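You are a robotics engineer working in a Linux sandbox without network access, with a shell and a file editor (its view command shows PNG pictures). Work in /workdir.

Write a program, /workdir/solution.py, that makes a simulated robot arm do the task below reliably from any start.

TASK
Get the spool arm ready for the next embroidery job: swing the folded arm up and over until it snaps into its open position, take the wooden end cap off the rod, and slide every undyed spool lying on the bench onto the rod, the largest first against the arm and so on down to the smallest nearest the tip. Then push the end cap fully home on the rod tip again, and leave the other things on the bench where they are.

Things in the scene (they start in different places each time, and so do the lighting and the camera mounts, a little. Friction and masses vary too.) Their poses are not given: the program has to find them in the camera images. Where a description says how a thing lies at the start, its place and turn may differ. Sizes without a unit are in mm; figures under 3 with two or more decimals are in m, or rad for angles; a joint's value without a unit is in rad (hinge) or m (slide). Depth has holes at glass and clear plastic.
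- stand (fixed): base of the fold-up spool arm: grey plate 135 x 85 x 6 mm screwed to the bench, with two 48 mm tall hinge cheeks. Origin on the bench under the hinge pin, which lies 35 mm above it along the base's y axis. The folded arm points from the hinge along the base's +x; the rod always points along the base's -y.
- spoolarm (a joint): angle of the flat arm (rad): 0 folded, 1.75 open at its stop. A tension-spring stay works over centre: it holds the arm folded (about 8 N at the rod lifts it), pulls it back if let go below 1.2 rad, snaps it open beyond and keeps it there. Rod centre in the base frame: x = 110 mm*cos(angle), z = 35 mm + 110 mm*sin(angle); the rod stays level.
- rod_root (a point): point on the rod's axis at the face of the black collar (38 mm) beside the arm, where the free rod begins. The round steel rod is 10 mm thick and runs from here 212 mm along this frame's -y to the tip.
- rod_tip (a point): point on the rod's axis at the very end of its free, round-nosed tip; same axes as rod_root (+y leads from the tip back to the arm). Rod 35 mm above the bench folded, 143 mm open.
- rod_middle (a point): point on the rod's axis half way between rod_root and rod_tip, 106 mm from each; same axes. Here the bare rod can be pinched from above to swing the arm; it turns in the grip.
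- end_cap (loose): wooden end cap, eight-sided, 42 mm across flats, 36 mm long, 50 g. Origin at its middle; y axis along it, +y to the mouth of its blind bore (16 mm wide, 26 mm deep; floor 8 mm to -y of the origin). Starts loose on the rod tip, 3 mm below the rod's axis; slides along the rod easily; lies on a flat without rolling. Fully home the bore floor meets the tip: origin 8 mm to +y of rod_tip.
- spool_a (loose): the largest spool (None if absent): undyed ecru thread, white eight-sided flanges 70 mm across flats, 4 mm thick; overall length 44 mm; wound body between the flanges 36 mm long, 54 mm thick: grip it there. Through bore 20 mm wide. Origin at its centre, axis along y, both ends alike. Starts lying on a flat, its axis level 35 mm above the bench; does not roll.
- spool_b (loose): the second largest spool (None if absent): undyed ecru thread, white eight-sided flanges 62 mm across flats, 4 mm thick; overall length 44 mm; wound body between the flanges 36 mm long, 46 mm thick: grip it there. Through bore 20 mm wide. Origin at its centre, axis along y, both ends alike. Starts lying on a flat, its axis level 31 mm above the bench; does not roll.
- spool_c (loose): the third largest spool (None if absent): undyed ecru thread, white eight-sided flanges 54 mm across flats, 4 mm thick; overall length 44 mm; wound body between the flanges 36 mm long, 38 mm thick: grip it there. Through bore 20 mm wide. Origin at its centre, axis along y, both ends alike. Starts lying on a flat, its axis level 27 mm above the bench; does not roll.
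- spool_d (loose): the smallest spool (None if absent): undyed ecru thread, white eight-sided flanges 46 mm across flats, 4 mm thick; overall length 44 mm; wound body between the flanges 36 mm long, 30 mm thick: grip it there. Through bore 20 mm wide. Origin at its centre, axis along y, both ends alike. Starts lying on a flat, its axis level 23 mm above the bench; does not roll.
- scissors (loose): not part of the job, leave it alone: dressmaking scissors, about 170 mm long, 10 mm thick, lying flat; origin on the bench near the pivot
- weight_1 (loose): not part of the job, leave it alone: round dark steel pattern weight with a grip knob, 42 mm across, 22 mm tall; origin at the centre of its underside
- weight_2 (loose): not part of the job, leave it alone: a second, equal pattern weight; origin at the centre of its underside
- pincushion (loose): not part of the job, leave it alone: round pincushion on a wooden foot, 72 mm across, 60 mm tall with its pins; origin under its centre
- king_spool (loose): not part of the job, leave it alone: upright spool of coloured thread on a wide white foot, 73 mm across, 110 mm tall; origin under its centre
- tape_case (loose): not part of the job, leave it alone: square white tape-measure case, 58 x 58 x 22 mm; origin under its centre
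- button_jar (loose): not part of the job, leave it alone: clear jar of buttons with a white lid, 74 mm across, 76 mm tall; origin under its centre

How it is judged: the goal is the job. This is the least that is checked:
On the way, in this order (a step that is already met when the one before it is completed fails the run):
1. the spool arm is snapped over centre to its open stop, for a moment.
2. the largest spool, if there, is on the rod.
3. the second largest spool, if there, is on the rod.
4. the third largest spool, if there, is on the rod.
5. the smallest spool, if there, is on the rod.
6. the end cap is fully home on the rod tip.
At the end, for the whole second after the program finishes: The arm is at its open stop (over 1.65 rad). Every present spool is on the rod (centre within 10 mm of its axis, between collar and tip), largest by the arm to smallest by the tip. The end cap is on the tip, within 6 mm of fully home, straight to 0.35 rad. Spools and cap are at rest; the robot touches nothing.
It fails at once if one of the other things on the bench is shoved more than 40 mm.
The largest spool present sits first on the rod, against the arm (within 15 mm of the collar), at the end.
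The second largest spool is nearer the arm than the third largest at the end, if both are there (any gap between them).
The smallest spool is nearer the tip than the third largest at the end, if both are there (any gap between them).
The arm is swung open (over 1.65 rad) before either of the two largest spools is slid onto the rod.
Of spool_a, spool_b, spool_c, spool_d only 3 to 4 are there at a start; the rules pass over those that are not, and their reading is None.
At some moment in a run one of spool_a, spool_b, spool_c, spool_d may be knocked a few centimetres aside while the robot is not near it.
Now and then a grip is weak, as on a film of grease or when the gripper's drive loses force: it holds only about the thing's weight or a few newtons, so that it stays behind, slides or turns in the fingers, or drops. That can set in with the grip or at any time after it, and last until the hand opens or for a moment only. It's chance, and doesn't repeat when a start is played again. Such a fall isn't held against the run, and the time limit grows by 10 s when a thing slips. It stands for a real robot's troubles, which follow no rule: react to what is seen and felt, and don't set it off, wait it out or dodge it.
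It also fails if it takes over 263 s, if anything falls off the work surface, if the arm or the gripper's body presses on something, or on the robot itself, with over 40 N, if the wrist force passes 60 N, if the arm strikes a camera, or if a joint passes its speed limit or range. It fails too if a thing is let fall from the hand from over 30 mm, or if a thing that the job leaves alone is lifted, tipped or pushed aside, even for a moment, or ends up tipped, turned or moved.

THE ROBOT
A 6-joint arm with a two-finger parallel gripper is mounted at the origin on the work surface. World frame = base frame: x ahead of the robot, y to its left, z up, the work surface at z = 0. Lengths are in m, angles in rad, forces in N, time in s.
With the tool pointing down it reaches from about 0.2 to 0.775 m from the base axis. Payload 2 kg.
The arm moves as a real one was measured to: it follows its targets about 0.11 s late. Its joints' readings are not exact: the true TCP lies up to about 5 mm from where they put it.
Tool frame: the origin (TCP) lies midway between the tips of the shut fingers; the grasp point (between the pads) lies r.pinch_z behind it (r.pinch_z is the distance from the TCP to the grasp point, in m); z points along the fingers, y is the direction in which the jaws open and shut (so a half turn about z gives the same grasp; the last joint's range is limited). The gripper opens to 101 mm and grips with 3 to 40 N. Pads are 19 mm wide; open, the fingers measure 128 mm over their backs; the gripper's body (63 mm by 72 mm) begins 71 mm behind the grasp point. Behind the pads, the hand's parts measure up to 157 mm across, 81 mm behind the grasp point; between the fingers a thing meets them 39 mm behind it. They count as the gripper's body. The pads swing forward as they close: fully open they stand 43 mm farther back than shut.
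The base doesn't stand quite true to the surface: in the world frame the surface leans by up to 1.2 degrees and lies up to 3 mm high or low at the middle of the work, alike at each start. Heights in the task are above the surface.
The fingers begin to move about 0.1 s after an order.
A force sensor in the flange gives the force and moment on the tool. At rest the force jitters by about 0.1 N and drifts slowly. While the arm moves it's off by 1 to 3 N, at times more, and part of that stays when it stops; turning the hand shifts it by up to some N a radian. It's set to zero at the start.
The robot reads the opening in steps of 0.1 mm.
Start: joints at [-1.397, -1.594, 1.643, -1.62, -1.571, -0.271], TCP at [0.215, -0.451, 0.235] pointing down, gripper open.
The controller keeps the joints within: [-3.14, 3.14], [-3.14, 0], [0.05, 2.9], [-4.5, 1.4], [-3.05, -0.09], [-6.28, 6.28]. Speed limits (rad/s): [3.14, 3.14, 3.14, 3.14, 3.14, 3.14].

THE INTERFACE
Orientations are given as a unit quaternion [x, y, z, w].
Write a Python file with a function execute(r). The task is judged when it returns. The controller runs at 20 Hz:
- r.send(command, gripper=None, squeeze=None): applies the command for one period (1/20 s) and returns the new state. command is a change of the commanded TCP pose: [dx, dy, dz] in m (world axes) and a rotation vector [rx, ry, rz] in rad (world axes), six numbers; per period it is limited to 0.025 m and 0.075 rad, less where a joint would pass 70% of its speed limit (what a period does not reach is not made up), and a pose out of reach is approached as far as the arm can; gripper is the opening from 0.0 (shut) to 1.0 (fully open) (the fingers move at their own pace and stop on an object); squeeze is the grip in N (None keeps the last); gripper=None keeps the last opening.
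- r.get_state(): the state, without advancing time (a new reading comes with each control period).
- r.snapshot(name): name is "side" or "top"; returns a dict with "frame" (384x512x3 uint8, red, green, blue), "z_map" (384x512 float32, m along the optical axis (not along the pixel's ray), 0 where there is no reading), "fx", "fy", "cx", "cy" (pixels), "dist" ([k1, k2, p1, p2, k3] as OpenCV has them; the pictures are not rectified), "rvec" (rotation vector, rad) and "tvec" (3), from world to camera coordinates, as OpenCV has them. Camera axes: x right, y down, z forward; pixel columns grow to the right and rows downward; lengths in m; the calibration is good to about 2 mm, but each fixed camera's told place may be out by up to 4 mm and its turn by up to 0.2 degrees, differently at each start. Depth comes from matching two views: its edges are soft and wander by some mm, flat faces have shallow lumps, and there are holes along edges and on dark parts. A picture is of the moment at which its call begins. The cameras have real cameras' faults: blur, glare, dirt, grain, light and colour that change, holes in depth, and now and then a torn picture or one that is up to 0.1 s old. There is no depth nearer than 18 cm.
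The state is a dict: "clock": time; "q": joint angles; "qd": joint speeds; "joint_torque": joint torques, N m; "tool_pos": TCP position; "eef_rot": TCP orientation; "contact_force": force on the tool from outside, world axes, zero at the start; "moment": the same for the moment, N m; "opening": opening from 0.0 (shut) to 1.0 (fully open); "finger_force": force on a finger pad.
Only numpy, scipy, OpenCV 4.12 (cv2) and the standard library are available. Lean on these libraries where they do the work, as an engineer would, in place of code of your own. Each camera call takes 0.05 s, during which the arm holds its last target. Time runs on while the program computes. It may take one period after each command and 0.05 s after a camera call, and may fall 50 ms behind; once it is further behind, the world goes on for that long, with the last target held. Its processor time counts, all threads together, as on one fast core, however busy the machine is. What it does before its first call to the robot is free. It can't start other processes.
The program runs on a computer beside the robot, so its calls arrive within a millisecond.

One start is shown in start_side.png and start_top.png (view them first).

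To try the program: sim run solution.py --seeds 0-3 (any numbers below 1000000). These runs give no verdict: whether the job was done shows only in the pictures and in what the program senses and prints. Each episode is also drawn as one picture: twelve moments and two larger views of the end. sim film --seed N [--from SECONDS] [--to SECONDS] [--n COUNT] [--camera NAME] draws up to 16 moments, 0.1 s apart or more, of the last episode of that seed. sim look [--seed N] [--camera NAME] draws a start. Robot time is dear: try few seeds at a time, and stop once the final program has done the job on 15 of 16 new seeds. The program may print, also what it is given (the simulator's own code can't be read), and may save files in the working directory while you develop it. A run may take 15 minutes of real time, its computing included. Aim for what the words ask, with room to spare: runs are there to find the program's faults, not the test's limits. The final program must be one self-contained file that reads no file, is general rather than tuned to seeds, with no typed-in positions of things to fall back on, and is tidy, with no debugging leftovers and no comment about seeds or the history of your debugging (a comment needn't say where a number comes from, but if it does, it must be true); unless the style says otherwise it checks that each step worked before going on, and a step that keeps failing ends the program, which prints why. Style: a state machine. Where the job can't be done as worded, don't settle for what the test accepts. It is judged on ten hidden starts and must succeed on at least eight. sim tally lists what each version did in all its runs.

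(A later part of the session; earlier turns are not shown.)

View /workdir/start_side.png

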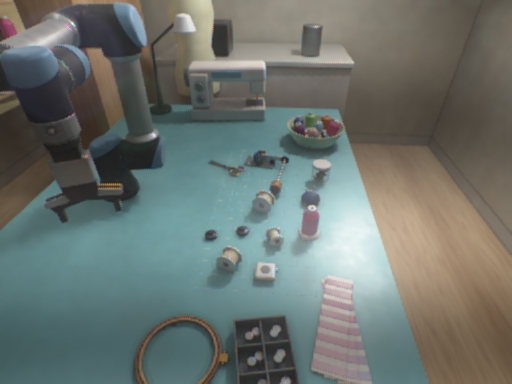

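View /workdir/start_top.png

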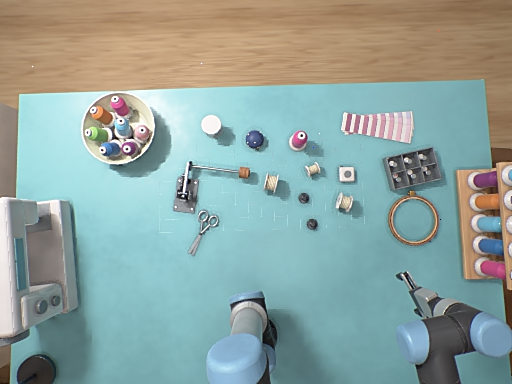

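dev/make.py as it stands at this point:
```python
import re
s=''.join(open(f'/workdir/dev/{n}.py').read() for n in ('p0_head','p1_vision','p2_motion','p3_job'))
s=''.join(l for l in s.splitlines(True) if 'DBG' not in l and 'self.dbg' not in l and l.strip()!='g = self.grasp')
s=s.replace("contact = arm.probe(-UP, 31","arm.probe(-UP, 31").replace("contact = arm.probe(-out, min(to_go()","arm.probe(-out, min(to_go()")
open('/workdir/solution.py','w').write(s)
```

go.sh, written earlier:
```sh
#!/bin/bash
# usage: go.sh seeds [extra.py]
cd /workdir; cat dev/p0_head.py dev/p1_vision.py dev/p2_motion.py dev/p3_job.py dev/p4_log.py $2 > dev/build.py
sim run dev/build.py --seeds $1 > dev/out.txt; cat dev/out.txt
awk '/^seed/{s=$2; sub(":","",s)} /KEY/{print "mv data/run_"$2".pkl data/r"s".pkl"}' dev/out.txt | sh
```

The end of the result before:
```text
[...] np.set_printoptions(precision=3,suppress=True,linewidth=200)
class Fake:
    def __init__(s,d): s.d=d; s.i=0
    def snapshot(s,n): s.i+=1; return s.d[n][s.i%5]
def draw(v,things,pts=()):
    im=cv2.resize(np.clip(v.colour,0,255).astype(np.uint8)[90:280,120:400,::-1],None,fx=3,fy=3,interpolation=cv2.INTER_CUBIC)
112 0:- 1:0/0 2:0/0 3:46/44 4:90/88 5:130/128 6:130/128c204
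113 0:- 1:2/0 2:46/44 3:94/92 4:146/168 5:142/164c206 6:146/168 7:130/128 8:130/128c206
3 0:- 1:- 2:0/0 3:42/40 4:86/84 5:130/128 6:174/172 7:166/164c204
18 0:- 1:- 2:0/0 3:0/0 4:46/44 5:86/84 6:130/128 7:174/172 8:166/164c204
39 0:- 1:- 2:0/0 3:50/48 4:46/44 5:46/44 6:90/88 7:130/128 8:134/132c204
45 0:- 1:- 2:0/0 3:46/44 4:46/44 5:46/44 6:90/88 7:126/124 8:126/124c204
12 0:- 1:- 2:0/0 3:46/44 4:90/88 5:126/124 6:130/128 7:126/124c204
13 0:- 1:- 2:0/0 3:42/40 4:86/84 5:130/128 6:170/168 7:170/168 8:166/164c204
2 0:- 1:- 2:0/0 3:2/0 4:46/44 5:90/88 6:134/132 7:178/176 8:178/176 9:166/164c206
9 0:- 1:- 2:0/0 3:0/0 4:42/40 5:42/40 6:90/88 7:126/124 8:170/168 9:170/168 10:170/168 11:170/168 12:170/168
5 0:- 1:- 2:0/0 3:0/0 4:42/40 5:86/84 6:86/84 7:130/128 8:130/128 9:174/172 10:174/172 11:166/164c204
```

```bash
cd /workdir && python3 dev/make.py && awk 'length>120' solution.py; grep -ni "dbg\|seed" solution.py; python3 -m pyflakes solution.py 2>&1 | head; dev/go.sh 211 2>&1 | grep -v "DBG \(enter\|slide\|grip\)" | cut -c1-220
```

```text
seed 211: ran (144.03 s, 1.28 s of it while the program computed)
  peaks (forces smoothed over 0.04 s; joint_speed as a share of its limit): {'wrist_N': 17.88, 'joint_speed': 0.57}
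  printed:
       0.2 s  found spool_a, spool_b, spool_c
      11.7 s  DBG bench [[400.1, -300.0, -3.1], [660.1, -100.0, -2.8], [480.0, 20.0, -2.7]]
      22.9 s  DBG far (145, 59) shift [3.2 2.7 0. ] yaw 0.5
      23.4 s  DBG pinch at (122, 20)
      31.4 s  DBG give 3.4
      36.1 s  DBG open rod aside -0.3 above -0.5
      36.6 s  the arm is open
      39.2 s  DBG cap width 43.4
      42.0 s  the cap is off
      46.5 s  DBG put down [0.46  0.04  0.002] 0.9378099574863614
      47.6 s  end_cap is laid on the bench
      50.4 s  DBG look open True cap None [0.463 0.039 0.035] end 0 [('a', [450.0, -118.0], 60, False, 0.18), ('b', [513.0, -255.0], 56, False, 0.29), ('c', [642.0, -179.0], 118, False, 0.17)]
      50.4 s  DBG grasp spool_a [150.   0.   0.] w 54 o 78 room 33 -> thread_spool
      71.8 s  DBG seat 0.1 [-0.4 -9.2  1.2]
      73.2 s  spool_a is on the rod
      76.5 s  DBG look open True cap None [0.463 0.039 0.035] end 40 [('b', [513.0, -255.0], 55, False, 0.3), ('c', [642.0, -179.0], 120, False, 0.18)]
      76.5 s  DBG grasp spool_b [145.   0.   0.] w 46 o 70 room 23 -> thread_spool
      94.3 s  DBG seat -8.1 [ 0.2 -8.2  1. ]
      95.8 s  spool_b is on the rod
      99.2 s  DBG look open True cap None [0.463 0.039 0.036] end 80 [('c', [642.0, -179.0], 118, False, 0.15)]
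      99.2 s  DBG grasp spool_c [208.   0.   0.] w 38 o 62 room 20 -> thread_spool
     114.8 s  DBG seat 0.2 [ 0.  -7.3 -0.1]
     116.4 s  spool_c is on the rod
     119.6 s  DBG look open True cap None [0.464 0.04  0.035] end 128 []
     119.6 s  DBG cap as laid 0.13 93 free 0.14 89 False
     119.6 s  DBG grasp end_cap [183.   0.   0.] w 42 o 58 room 7 -> fit_cap
     132.8 s  DBG seat -0.3 [ 1.2 -7.1 -1. ]
     139.5 s  the cap is home (felt -1.1 mm from where it should be)
     142.3 s  DBG look open True cap 0.204 [ 0.558 -0.015  0.143] end 124 []
     142.3 s  done: the arm is open, the spools are on the rod and the cap is home
    KEY 2.20789
seed 211 drawn, picture: /workdir/pics/film_100_211.png
1 run
```

```bash
cd /workdir && sim run solution.py --seeds 300-307 > dev/out300.txt 2>&1; cut -c1-200 dev/out300.txt | grep -v "is on the rod\|cap is off\|laid on\|arm is open$"
```

```text
seed 300: ran (178.6 s, 2.45 s of it while the program computed)
  peaks (forces smoothed over 0.04 s; joint_speed as a share of its limit): {'wrist_N': 29.97, 'joint_speed': 0.53}
  printed:
       0.2 s  found spool_a, spool_b, spool_c, spool_d
     174.5 s  the cap is home (felt -1.0 mm from where it should be)
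     177.1 s  done: the arm is open, the spools are on the rod and the cap is home
seed 301: ran (140.59 s, 0.94 s of it while the program computed)
  peaks (forces smoothed over 0.04 s; joint_speed as a share of its limit): {'wrist_N': 17.27, 'joint_speed': 0.54}
  printed:
       0.2 s  found spool_a, spool_c, spool_d
     135.9 s  the cap is home (felt -0.9 mm from where it should be)
     139.0 s  done: the arm is open, the spools are on the rod and the cap is home
seed 302: ran (155.41 s, 1.46 s of it while the program computed)
  peaks (forces smoothed over 0.04 s; joint_speed as a share of its limit): {'wrist_N': 18.13, 'joint_speed': 0.55}
  printed:
       0.2 s  found spool_a, spool_b, spool_c, spool_d
     151.0 s  the cap is home (felt -1.1 mm from where it should be)
     153.9 s  done: the arm is open, the spools are on the rod and the cap is home
seed 303: ran (144.72 s, 1.22 s of it while the program computed)
  peaks (forces smoothed over 0.04 s; joint_speed as a share of its limit): {'wrist_N': 21.6, 'joint_speed': 0.57}
  printed:
       0.2 s  found spool_a, spool_b, spool_c
      54.3 s  pick failed: it slipped out of the fingers
      54.9 s  put_down failed: it slipped out of the fingers
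     140.3 s  the cap is home (felt -1.0 mm from where it should be)
     143.2 s  done: the arm is open, the spools are on the rod and the cap is home
seed 304: ran (137.61 s, 0.91 s of it while the program computed)
  peaks (forces smoothed over 0.04 s; joint_speed as a share of its limit): {'wrist_N': 17.31, 'joint_speed': 0.48}
  printed:
       0.2 s  found spool_b, spool_c, spool_d
     133.3 s  the cap is home (felt -1.3 mm from where it should be)
     136.1 s  done: the arm is open, the spools are on the rod and the cap is home
seed 305: ran (136.3 s, 0.9 s of it while the program computed)
  peaks (forces smoothed over 0.04 s; joint_speed as a share of its limit): {'wrist_N': 13.82, 'joint_speed': 0.56}
  printed:
       0.2 s  found spool_a, spool_b, spool_d
     131.8 s  the cap is home (felt -1.1 mm from where it should be)
     134.8 s  done: the arm is open, the spools are on the rod and the cap is home
seed 306: ran (154.6 s, 1.45 s of it while the program computed)
  peaks (forces smoothed over 0.04 s; joint_speed as a share of its limit): {'wrist_N': 14.29, 'joint_speed': 0.55}
  printed:
       0.2 s  found spool_a, spool_b, spool_c, spool_d
     150.2 s  the cap is home (felt -1.3 mm from where it should be)
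     153.1 s  done: the arm is open, the spools are on the rod and the cap is home
seed 307: ran (137.57 s, 0.92 s of it while the program computed)
  peaks (forces smoothed over 0.04 s; joint_speed as a share of its limit): {'wrist_N': 19.83, 'joint_speed': 0.52}
  printed:
       0.2 s  found spool_b, spool_c, spool_d
     132.9 s  the cap is home (felt -1.1 mm from where it should be)
     136.0 s  done: the arm is open, the spools are on the rod and the cap is home
seed 300 drawn, picture: /workdir/pics/film_108_300.png
seed 301 drawn, picture: /workdir/pics/film_108_301.png
seed 302 drawn, picture: /workdir/pics/film_108_302.png
seed 303 drawn, picture: /workdir/pics/film_108_303.png
seed 304 drawn, picture: /workdir/pics/film_108_304.png
seed 305 drawn, picture: /workdir/pics/film_108_305.png
seed 306 drawn, picture: /workdir/pics/film_108_306.png
seed 307 drawn, picture: /workdir/pics/film_108_307.png
8 run
```

```bash
cd /workdir && sed -n 1,22p dev/out300.txt | cut -c1-160; grep -A16 "^seed 303: " dev/out300.txt; sim tally | tail -2
```

View /workdir/pics/film_108_300.png

```text
seed 300: ran (178.6 s, 2.45 s of it while the program computed)
  peaks (forces smoothed over 0.04 s; joint_speed as a share of its limit): {'wrist_N': 29.97, 'joint_speed': 0.53}
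  printed:
       0.2 s  found spool_a, spool_b, spool_c, spool_d
      39.2 s  spool_d is laid on the bench
      57.3 s  the arm is open
      62.7 s  the cap is off
      68.2 s  end_cap is laid on the bench
      92.2 s  spool_a is on the rod
     113.8 s  spool_b is on the rod
     133.6 s  spool_c is on the rod
     151.9 s  spool_d is on the rod
     174.5 s  the cap is home (felt -1.0 mm from where it should be)
     177.1 s  done: the arm is open, the spools are on the rod and the cap is home
seed 301: ran (140.59 s, 0.94 s of it while the program computed)
  peaks (forces smoothed over 0.04 s; joint_speed as a share of its limit): {'wrist_N': 17.27, 'joint_speed': 0.54}
  printed:
       0.2 s  found spool_a, spool_c, spool_d
      36.6 s  the arm is open
      41.9 s  the cap is off
      47.4 s  end_cap is laid on the bench
      70.1 s  spool_a is on the rod
seed 303: ran (144.72 s, 1.22 s of it while the program computed)
  peaks (forces smoothed over 0.04 s; joint_speed as a share of its limit): {'wrist_N': 21.6, 'joint_speed': 0.57}
  printed:
       0.2 s  found spool_a, spool_b, spool_c
      34.6 s  the arm is open
      39.9 s  the cap is off
      45.3 s  end_cap is laid on the bench
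      54.3 s  pick failed: it slipped out of the fingers
      54.9 s  put_down failed: it slipped out of the fingers
      78.0 s  spool_a is on the rod
      99.1 s  spool_b is on the rod
     118.5 s  spool_c is on the rod
     140.3 s  the cap is home (felt -1.0 mm from where it should be)
     143.2 s  done: the arm is open, the spools are on the rod and the cap is home
seed 304: ran (137.61 s, 0.91 s of it while the program computed)
  peaks (forces smoothed over 0.04 s; joint_speed as a share of its limit): {'wrist_N': 17.31, 'joint_speed': 0.48}
  printed:
version 12, dev/build.py: 1 runs, on seeds 211; peak wrist force 18 N, highest fall 0 mm, largest shift of a thing to be left alone 0 mm
version 13, solution.py as it stands: 8 runs, on seeds 300-307; peak wrist force 30 N, highest fall 0 mm, largest shift of a thing to be left alone 0 mm
```

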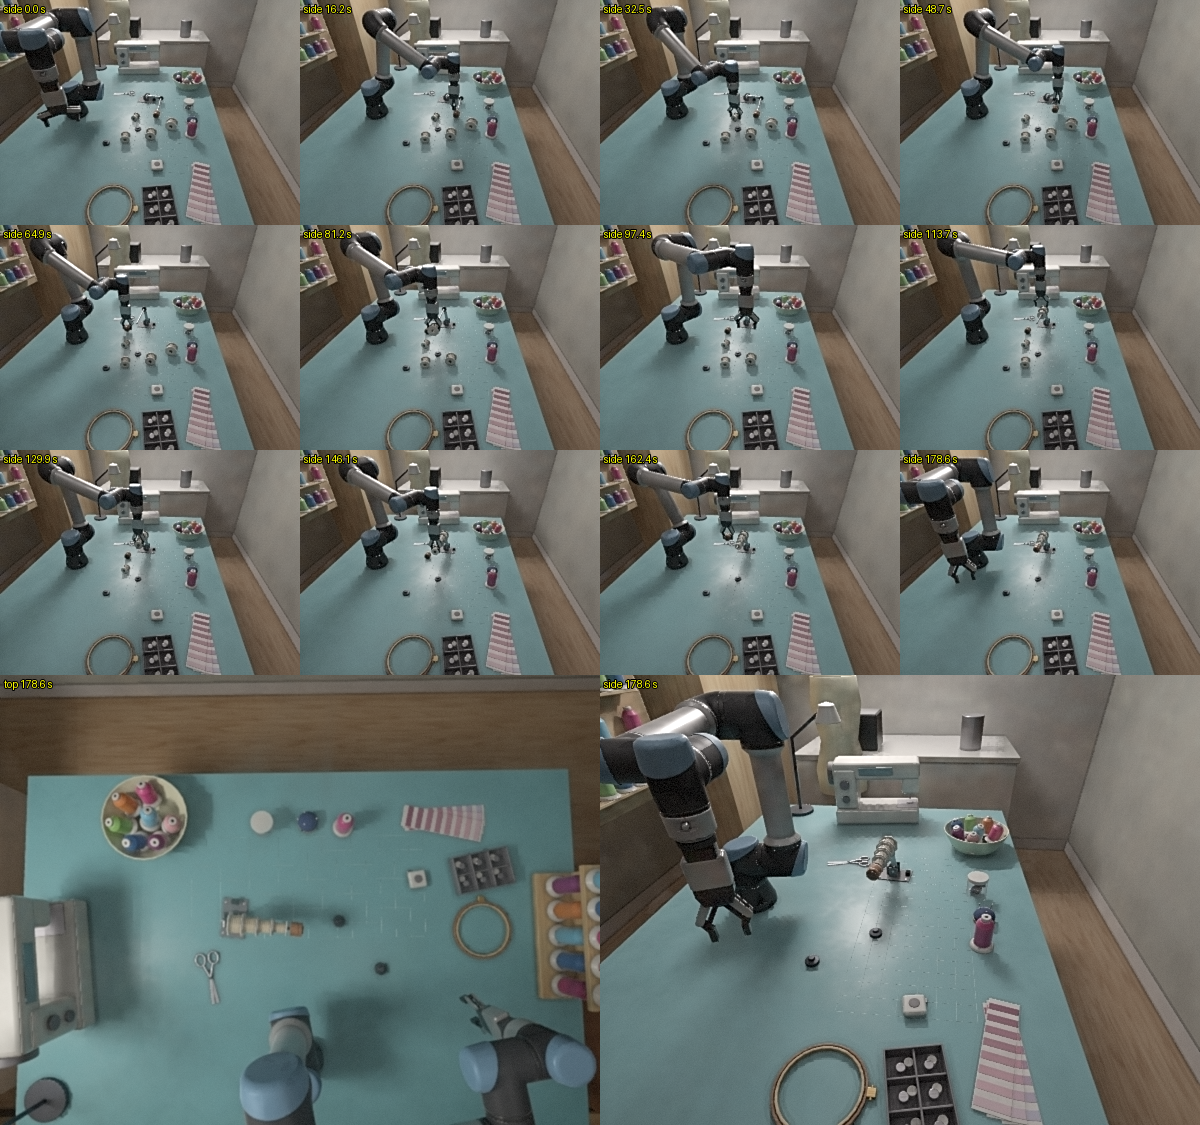

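```bash
cd /workdir && sim run solution.py --seeds 308-315 > dev/out308.txt 2>&1; cut -c1-200 dev/out308.txt | grep -v "cap is off\|end_cap is laid on\|arm is open$\|printed"; sim tally | tail -1
```

```text
seed 308: ran (156.5 s, 1.5 s of it while the program computed)
  peaks (forces smoothed over 0.04 s; joint_speed as a share of its limit): {'wrist_N': 14.36, 'joint_speed': 0.52}
       0.2 s  found spool_a, spool_b, spool_c, spool_d
      68.2 s  spool_a is on the rod
      90.5 s  spool_b is on the rod
     110.3 s  spool_c is on the rod
     130.2 s  spool_d is on the rod
     151.8 s  the cap is home (felt -1.1 mm from where it should be)
     154.9 s  done: the arm is open, the spools are on the rod and the cap is home
seed 309: ran (158.83 s, 1.38 s of it while the program computed)
  peaks (forces smoothed over 0.04 s; joint_speed as a share of its limit): {'wrist_N': 16.11, 'joint_speed': 0.52}
       0.2 s  found spool_a, spool_b, spool_c, spool_d
      69.2 s  spool_a is on the rod
      92.4 s  spool_b is on the rod
     114.0 s  spool_c is on the rod
     132.9 s  spool_d is on the rod
     154.3 s  the cap is home (felt -1.3 mm from where it should be)
     157.3 s  done: the arm is open, the spools are on the rod and the cap is home
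seed 310: ran (157.08 s, 1.43 s of it while the program computed)
  peaks (forces smoothed over 0.04 s; joint_speed as a share of its limit): {'wrist_N': 23.43, 'joint_speed': 0.55}
       0.2 s  found spool_a, spool_b, spool_c, spool_d
      69.3 s  spool_a is on the rod
      91.5 s  spool_b is on the rod
     111.8 s  spool_c is on the rod
     130.7 s  spool_d is on the rod
     152.3 s  the cap is home (felt -1.2 mm from where it should be)
     155.5 s  done: the arm is open, the spools are on the rod and the cap is home
seed 311: ran (151.97 s, 1.42 s of it while the program computed)
  peaks (forces smoothed over 0.04 s; joint_speed as a share of its limit): {'wrist_N': 15.16, 'joint_speed': 0.5}
       0.2 s  found spool_a, spool_b, spool_c, spool_d
      67.2 s  spool_a is on the rod
      87.8 s  spool_b is on the rod
     107.7 s  spool_c is on the rod
     126.9 s  spool_d is on the rod
     147.6 s  the cap is home (felt -1.3 mm from where it should be)
     150.4 s  done: the arm is open, the spools are on the rod and the cap is home
seed 312: ran (163.06 s, 1.46 s of it while the program computed)
  peaks (forces smoothed over 0.04 s; joint_speed as a share of its limit): {'wrist_N': 14.78, 'joint_speed': 0.5}
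       0.2 s  found spool_a, spool_b, spool_c, spool_d
      70.6 s  spool_a is on the rod
      93.7 s  spool_b is on the rod
     115.5 s  spool_c is on the rod
     135.8 s  spool_d is on the rod
     158.2 s  the cap is home (felt -0.8 mm from where it should be)
     161.5 s  done: the arm is open, the spools are on the rod and the cap is home
seed 313: ran (141.17 s, 0.92 s of it while the program computed)
  peaks (forces smoothed over 0.04 s; joint_speed as a share of its limit): {'wrist_N': 16.71, 'joint_speed': 0.48}
       0.2 s  found spool_a, spool_b, spool_d
      69.1 s  spool_a is on the rod
      91.6 s  spool_b is on the rod
     114.1 s  spool_d is on the rod
     136.7 s  the cap is home (felt -1.0 mm from where it should be)
     139.6 s  done: the arm is open, the spools are on the rod and the cap is home
seed 314: ran (144.17 s, 0.88 s of it while the program computed)
  peaks (forces smoothed over 0.04 s; joint_speed as a share of its limit): {'wrist_N': 13.76, 'joint_speed': 0.45}
       0.2 s  found spool_a, spool_b, spool_c
      70.3 s  spool_a is on the rod
      96.2 s  spool_b is on the rod
     117.0 s  spool_c is on the rod
     139.5 s  the cap is home (felt -1.2 mm from where it should be)
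     142.6 s  done: the arm is open, the spools are on the rod and the cap is home
seed 315: ran (161.14 s, 1.44 s of it while the program computed)
  peaks (forces smoothed over 0.04 s; joint_speed as a share of its limit): {'wrist_N': 19.86, 'joint_speed': 0.53}
       0.2 s  found spool_a, spool_b, spool_c, spool_d
      70.8 s  spool_a is on the rod
      93.4 s  spool_b is on the rod
     113.7 s  spool_c is on the rod
     133.9 s  spool_d is on the rod
     156.5 s  the cap is home (felt -1.0 mm from where it should be)
     159.6 s  done: the arm is open, the spools are on the rod and the cap is home
seed 308 drawn, picture: /workdir/pics/film_116_308.png
seed 309 drawn, picture: /workdir/pics/film_116_309.png
seed 310 drawn, picture: /workdir/pics/film_116_310.png
seed 311 drawn, picture: /workdir/pics/film_116_311.png
seed 312 drawn, picture: /workdir/pics/film_116_312.png
seed 313 drawn, picture: /workdir/pics/film_116_313.png
seed 314 drawn, picture: /workdir/pics/film_116_314.png
seed 315 drawn, picture: /workdir/pics/film_116_315.png
8 run
version 13, solution.py as it stands: 16 runs, on seeds 300-315; peak wrist force 30 N, highest fall 0 mm, largest shift of a thing to be left alone 0 mm
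```

```bash
cd /workdir && python3 - <<'EOF'
import cv2,glob,numpy as np
T=[]
for s in range(300,316):
    f=sorted(glob.glob(f'pics/film_*_{s}.png'))[-1]
    im=cv2.imread(f)[795:1020,140:460]; im=cv2.resize(im,None,fx=1.5,fy=1.5,interpolation=cv2.INTER_CUBIC)
    cv2.putText(im,str(s),(4,20),0,0.7,(0,255,255),2); T.append(im)
for k in range(2):
    t=T[8*k:8*k+8]+[0*T[0]]
    cv2.imwrite(f'pics/m{k}.png',np.vstack([np.hstack(t[i:i+3]) for i in (0,3,6)]))
EOF
python3 - <<'EOF'
import ast,re
s=open('/workdir/solution.py').read(); t=ast.parse(s)
names=[n.name for n in ast.walk(t) if isinstance(n,(ast.FunctionDef,ast.ClassDef))]+[n.id for n in ast.walk(t) if isinstance(n,ast.Name) and isinstance(n.ctx,ast.Store)]+[n.attr for n in ast.walk(t) if isinstance(n,ast.Attribute) and isinstance(n.ctx,ast.Store)]
print([n for n in set(names) if len(re.findall(r'\b'+n+r'\b',s))<2]); print(len(s.splitlines()))
EOF
grep -n "open(\|import" solution.py; grep -n -B3 -A3 "arm.probe(-UP, 31\|arm.probe(-out, min(to_go" solution.py
```

View /workdir/pics/m0.png

View /workdir/pics/m1.png

```text
['execute']
1306
7:from collections import Counter
8:from dataclasses import dataclass, replace
10:import cv2
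11:import numpy as np
12:from scipy import ndimage, optimize
13:from scipy.spatial import cKDTree
14:from scipy.spatial.transform import Rotation
407:    def shows_open(self, rod):
1097:        self.is_open = self.view.shows_open(self.rod)
1019-                contact = arm.probe(-out, to_go() - 12 * MM, 40 * MM, limit=8.0)
1020-                if contact:
1021-                    arm.move(arm.target.moved(1.5 * MM * unit(square_to(contact.force, out))))
1022:        arm.probe(-out, min(to_go(), 13 * MM) + overrun, 10 * MM, limit=7.0, back_off=0.5 * MM)
1023-        return to_go()
1024-
1025-    def let_go_on_rod(self, sag):
--
1212-            raise Failed(f"there is no free place for {thing.kind.name}")
1213-        self.travel(pose.moved(26 * MM * UP))
1214-        arm.wait(0.1)
1215:        arm.probe(-UP, 31 * MM, self.CREEP, back_off=0.5 * MM)
1216-        arm.set_fingers(grasp.width + 24 * MM, wait=True)
1217-        if thing.kind == CAP:
1218-            self.cap_laid_at, self.cap_yaw = spot, pose.yaw + np.pi / 2 if thing.upright else thing.yaw
```

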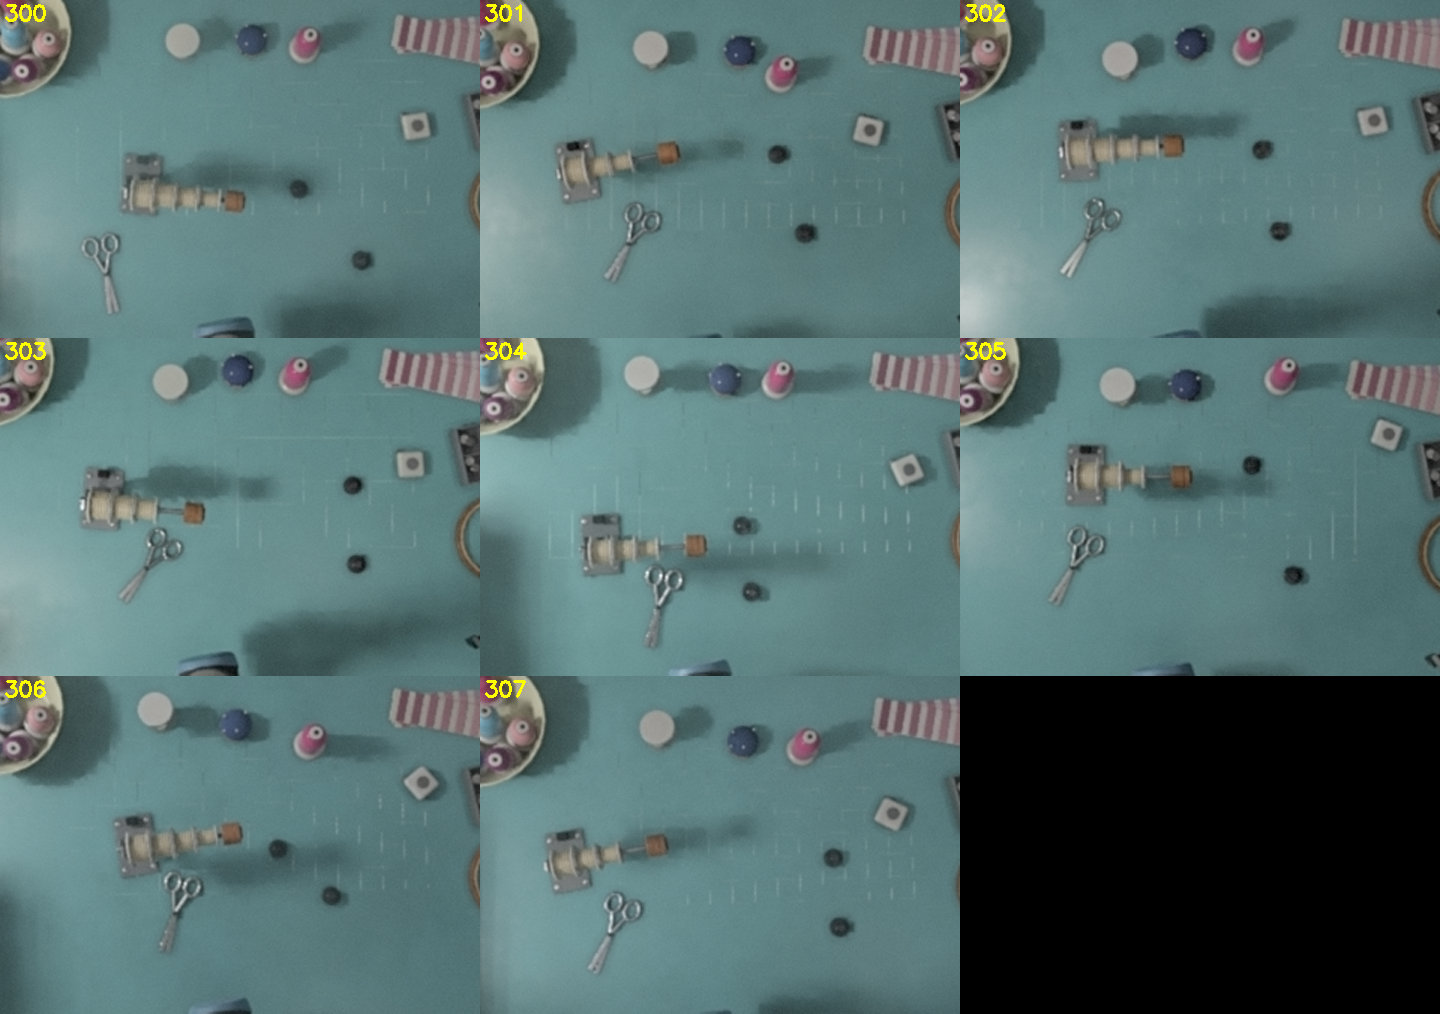

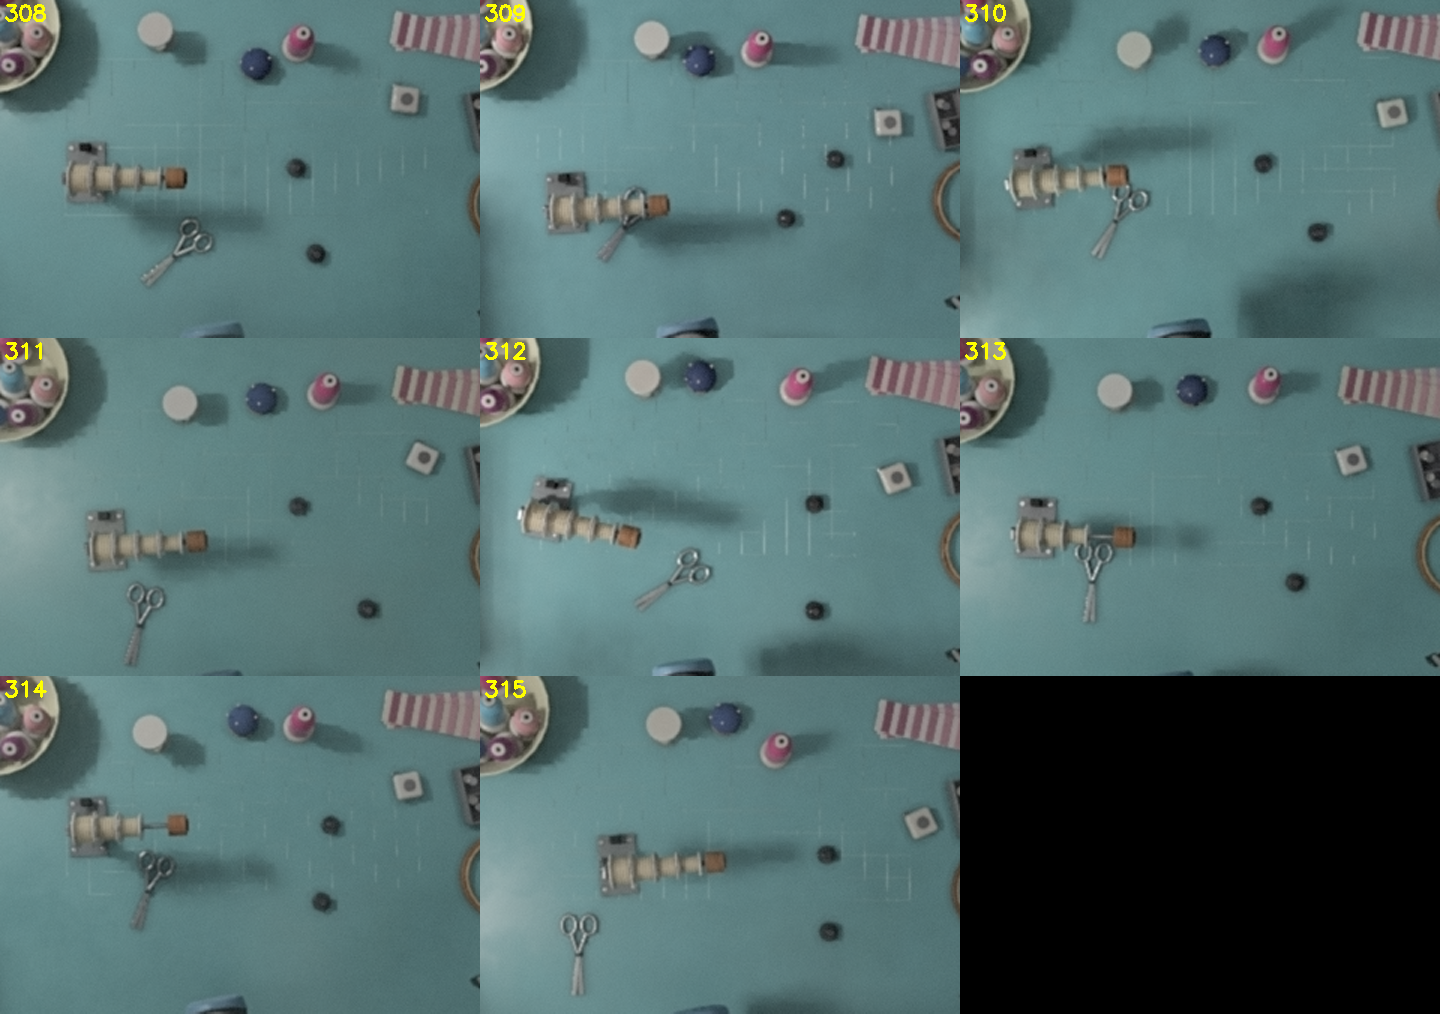

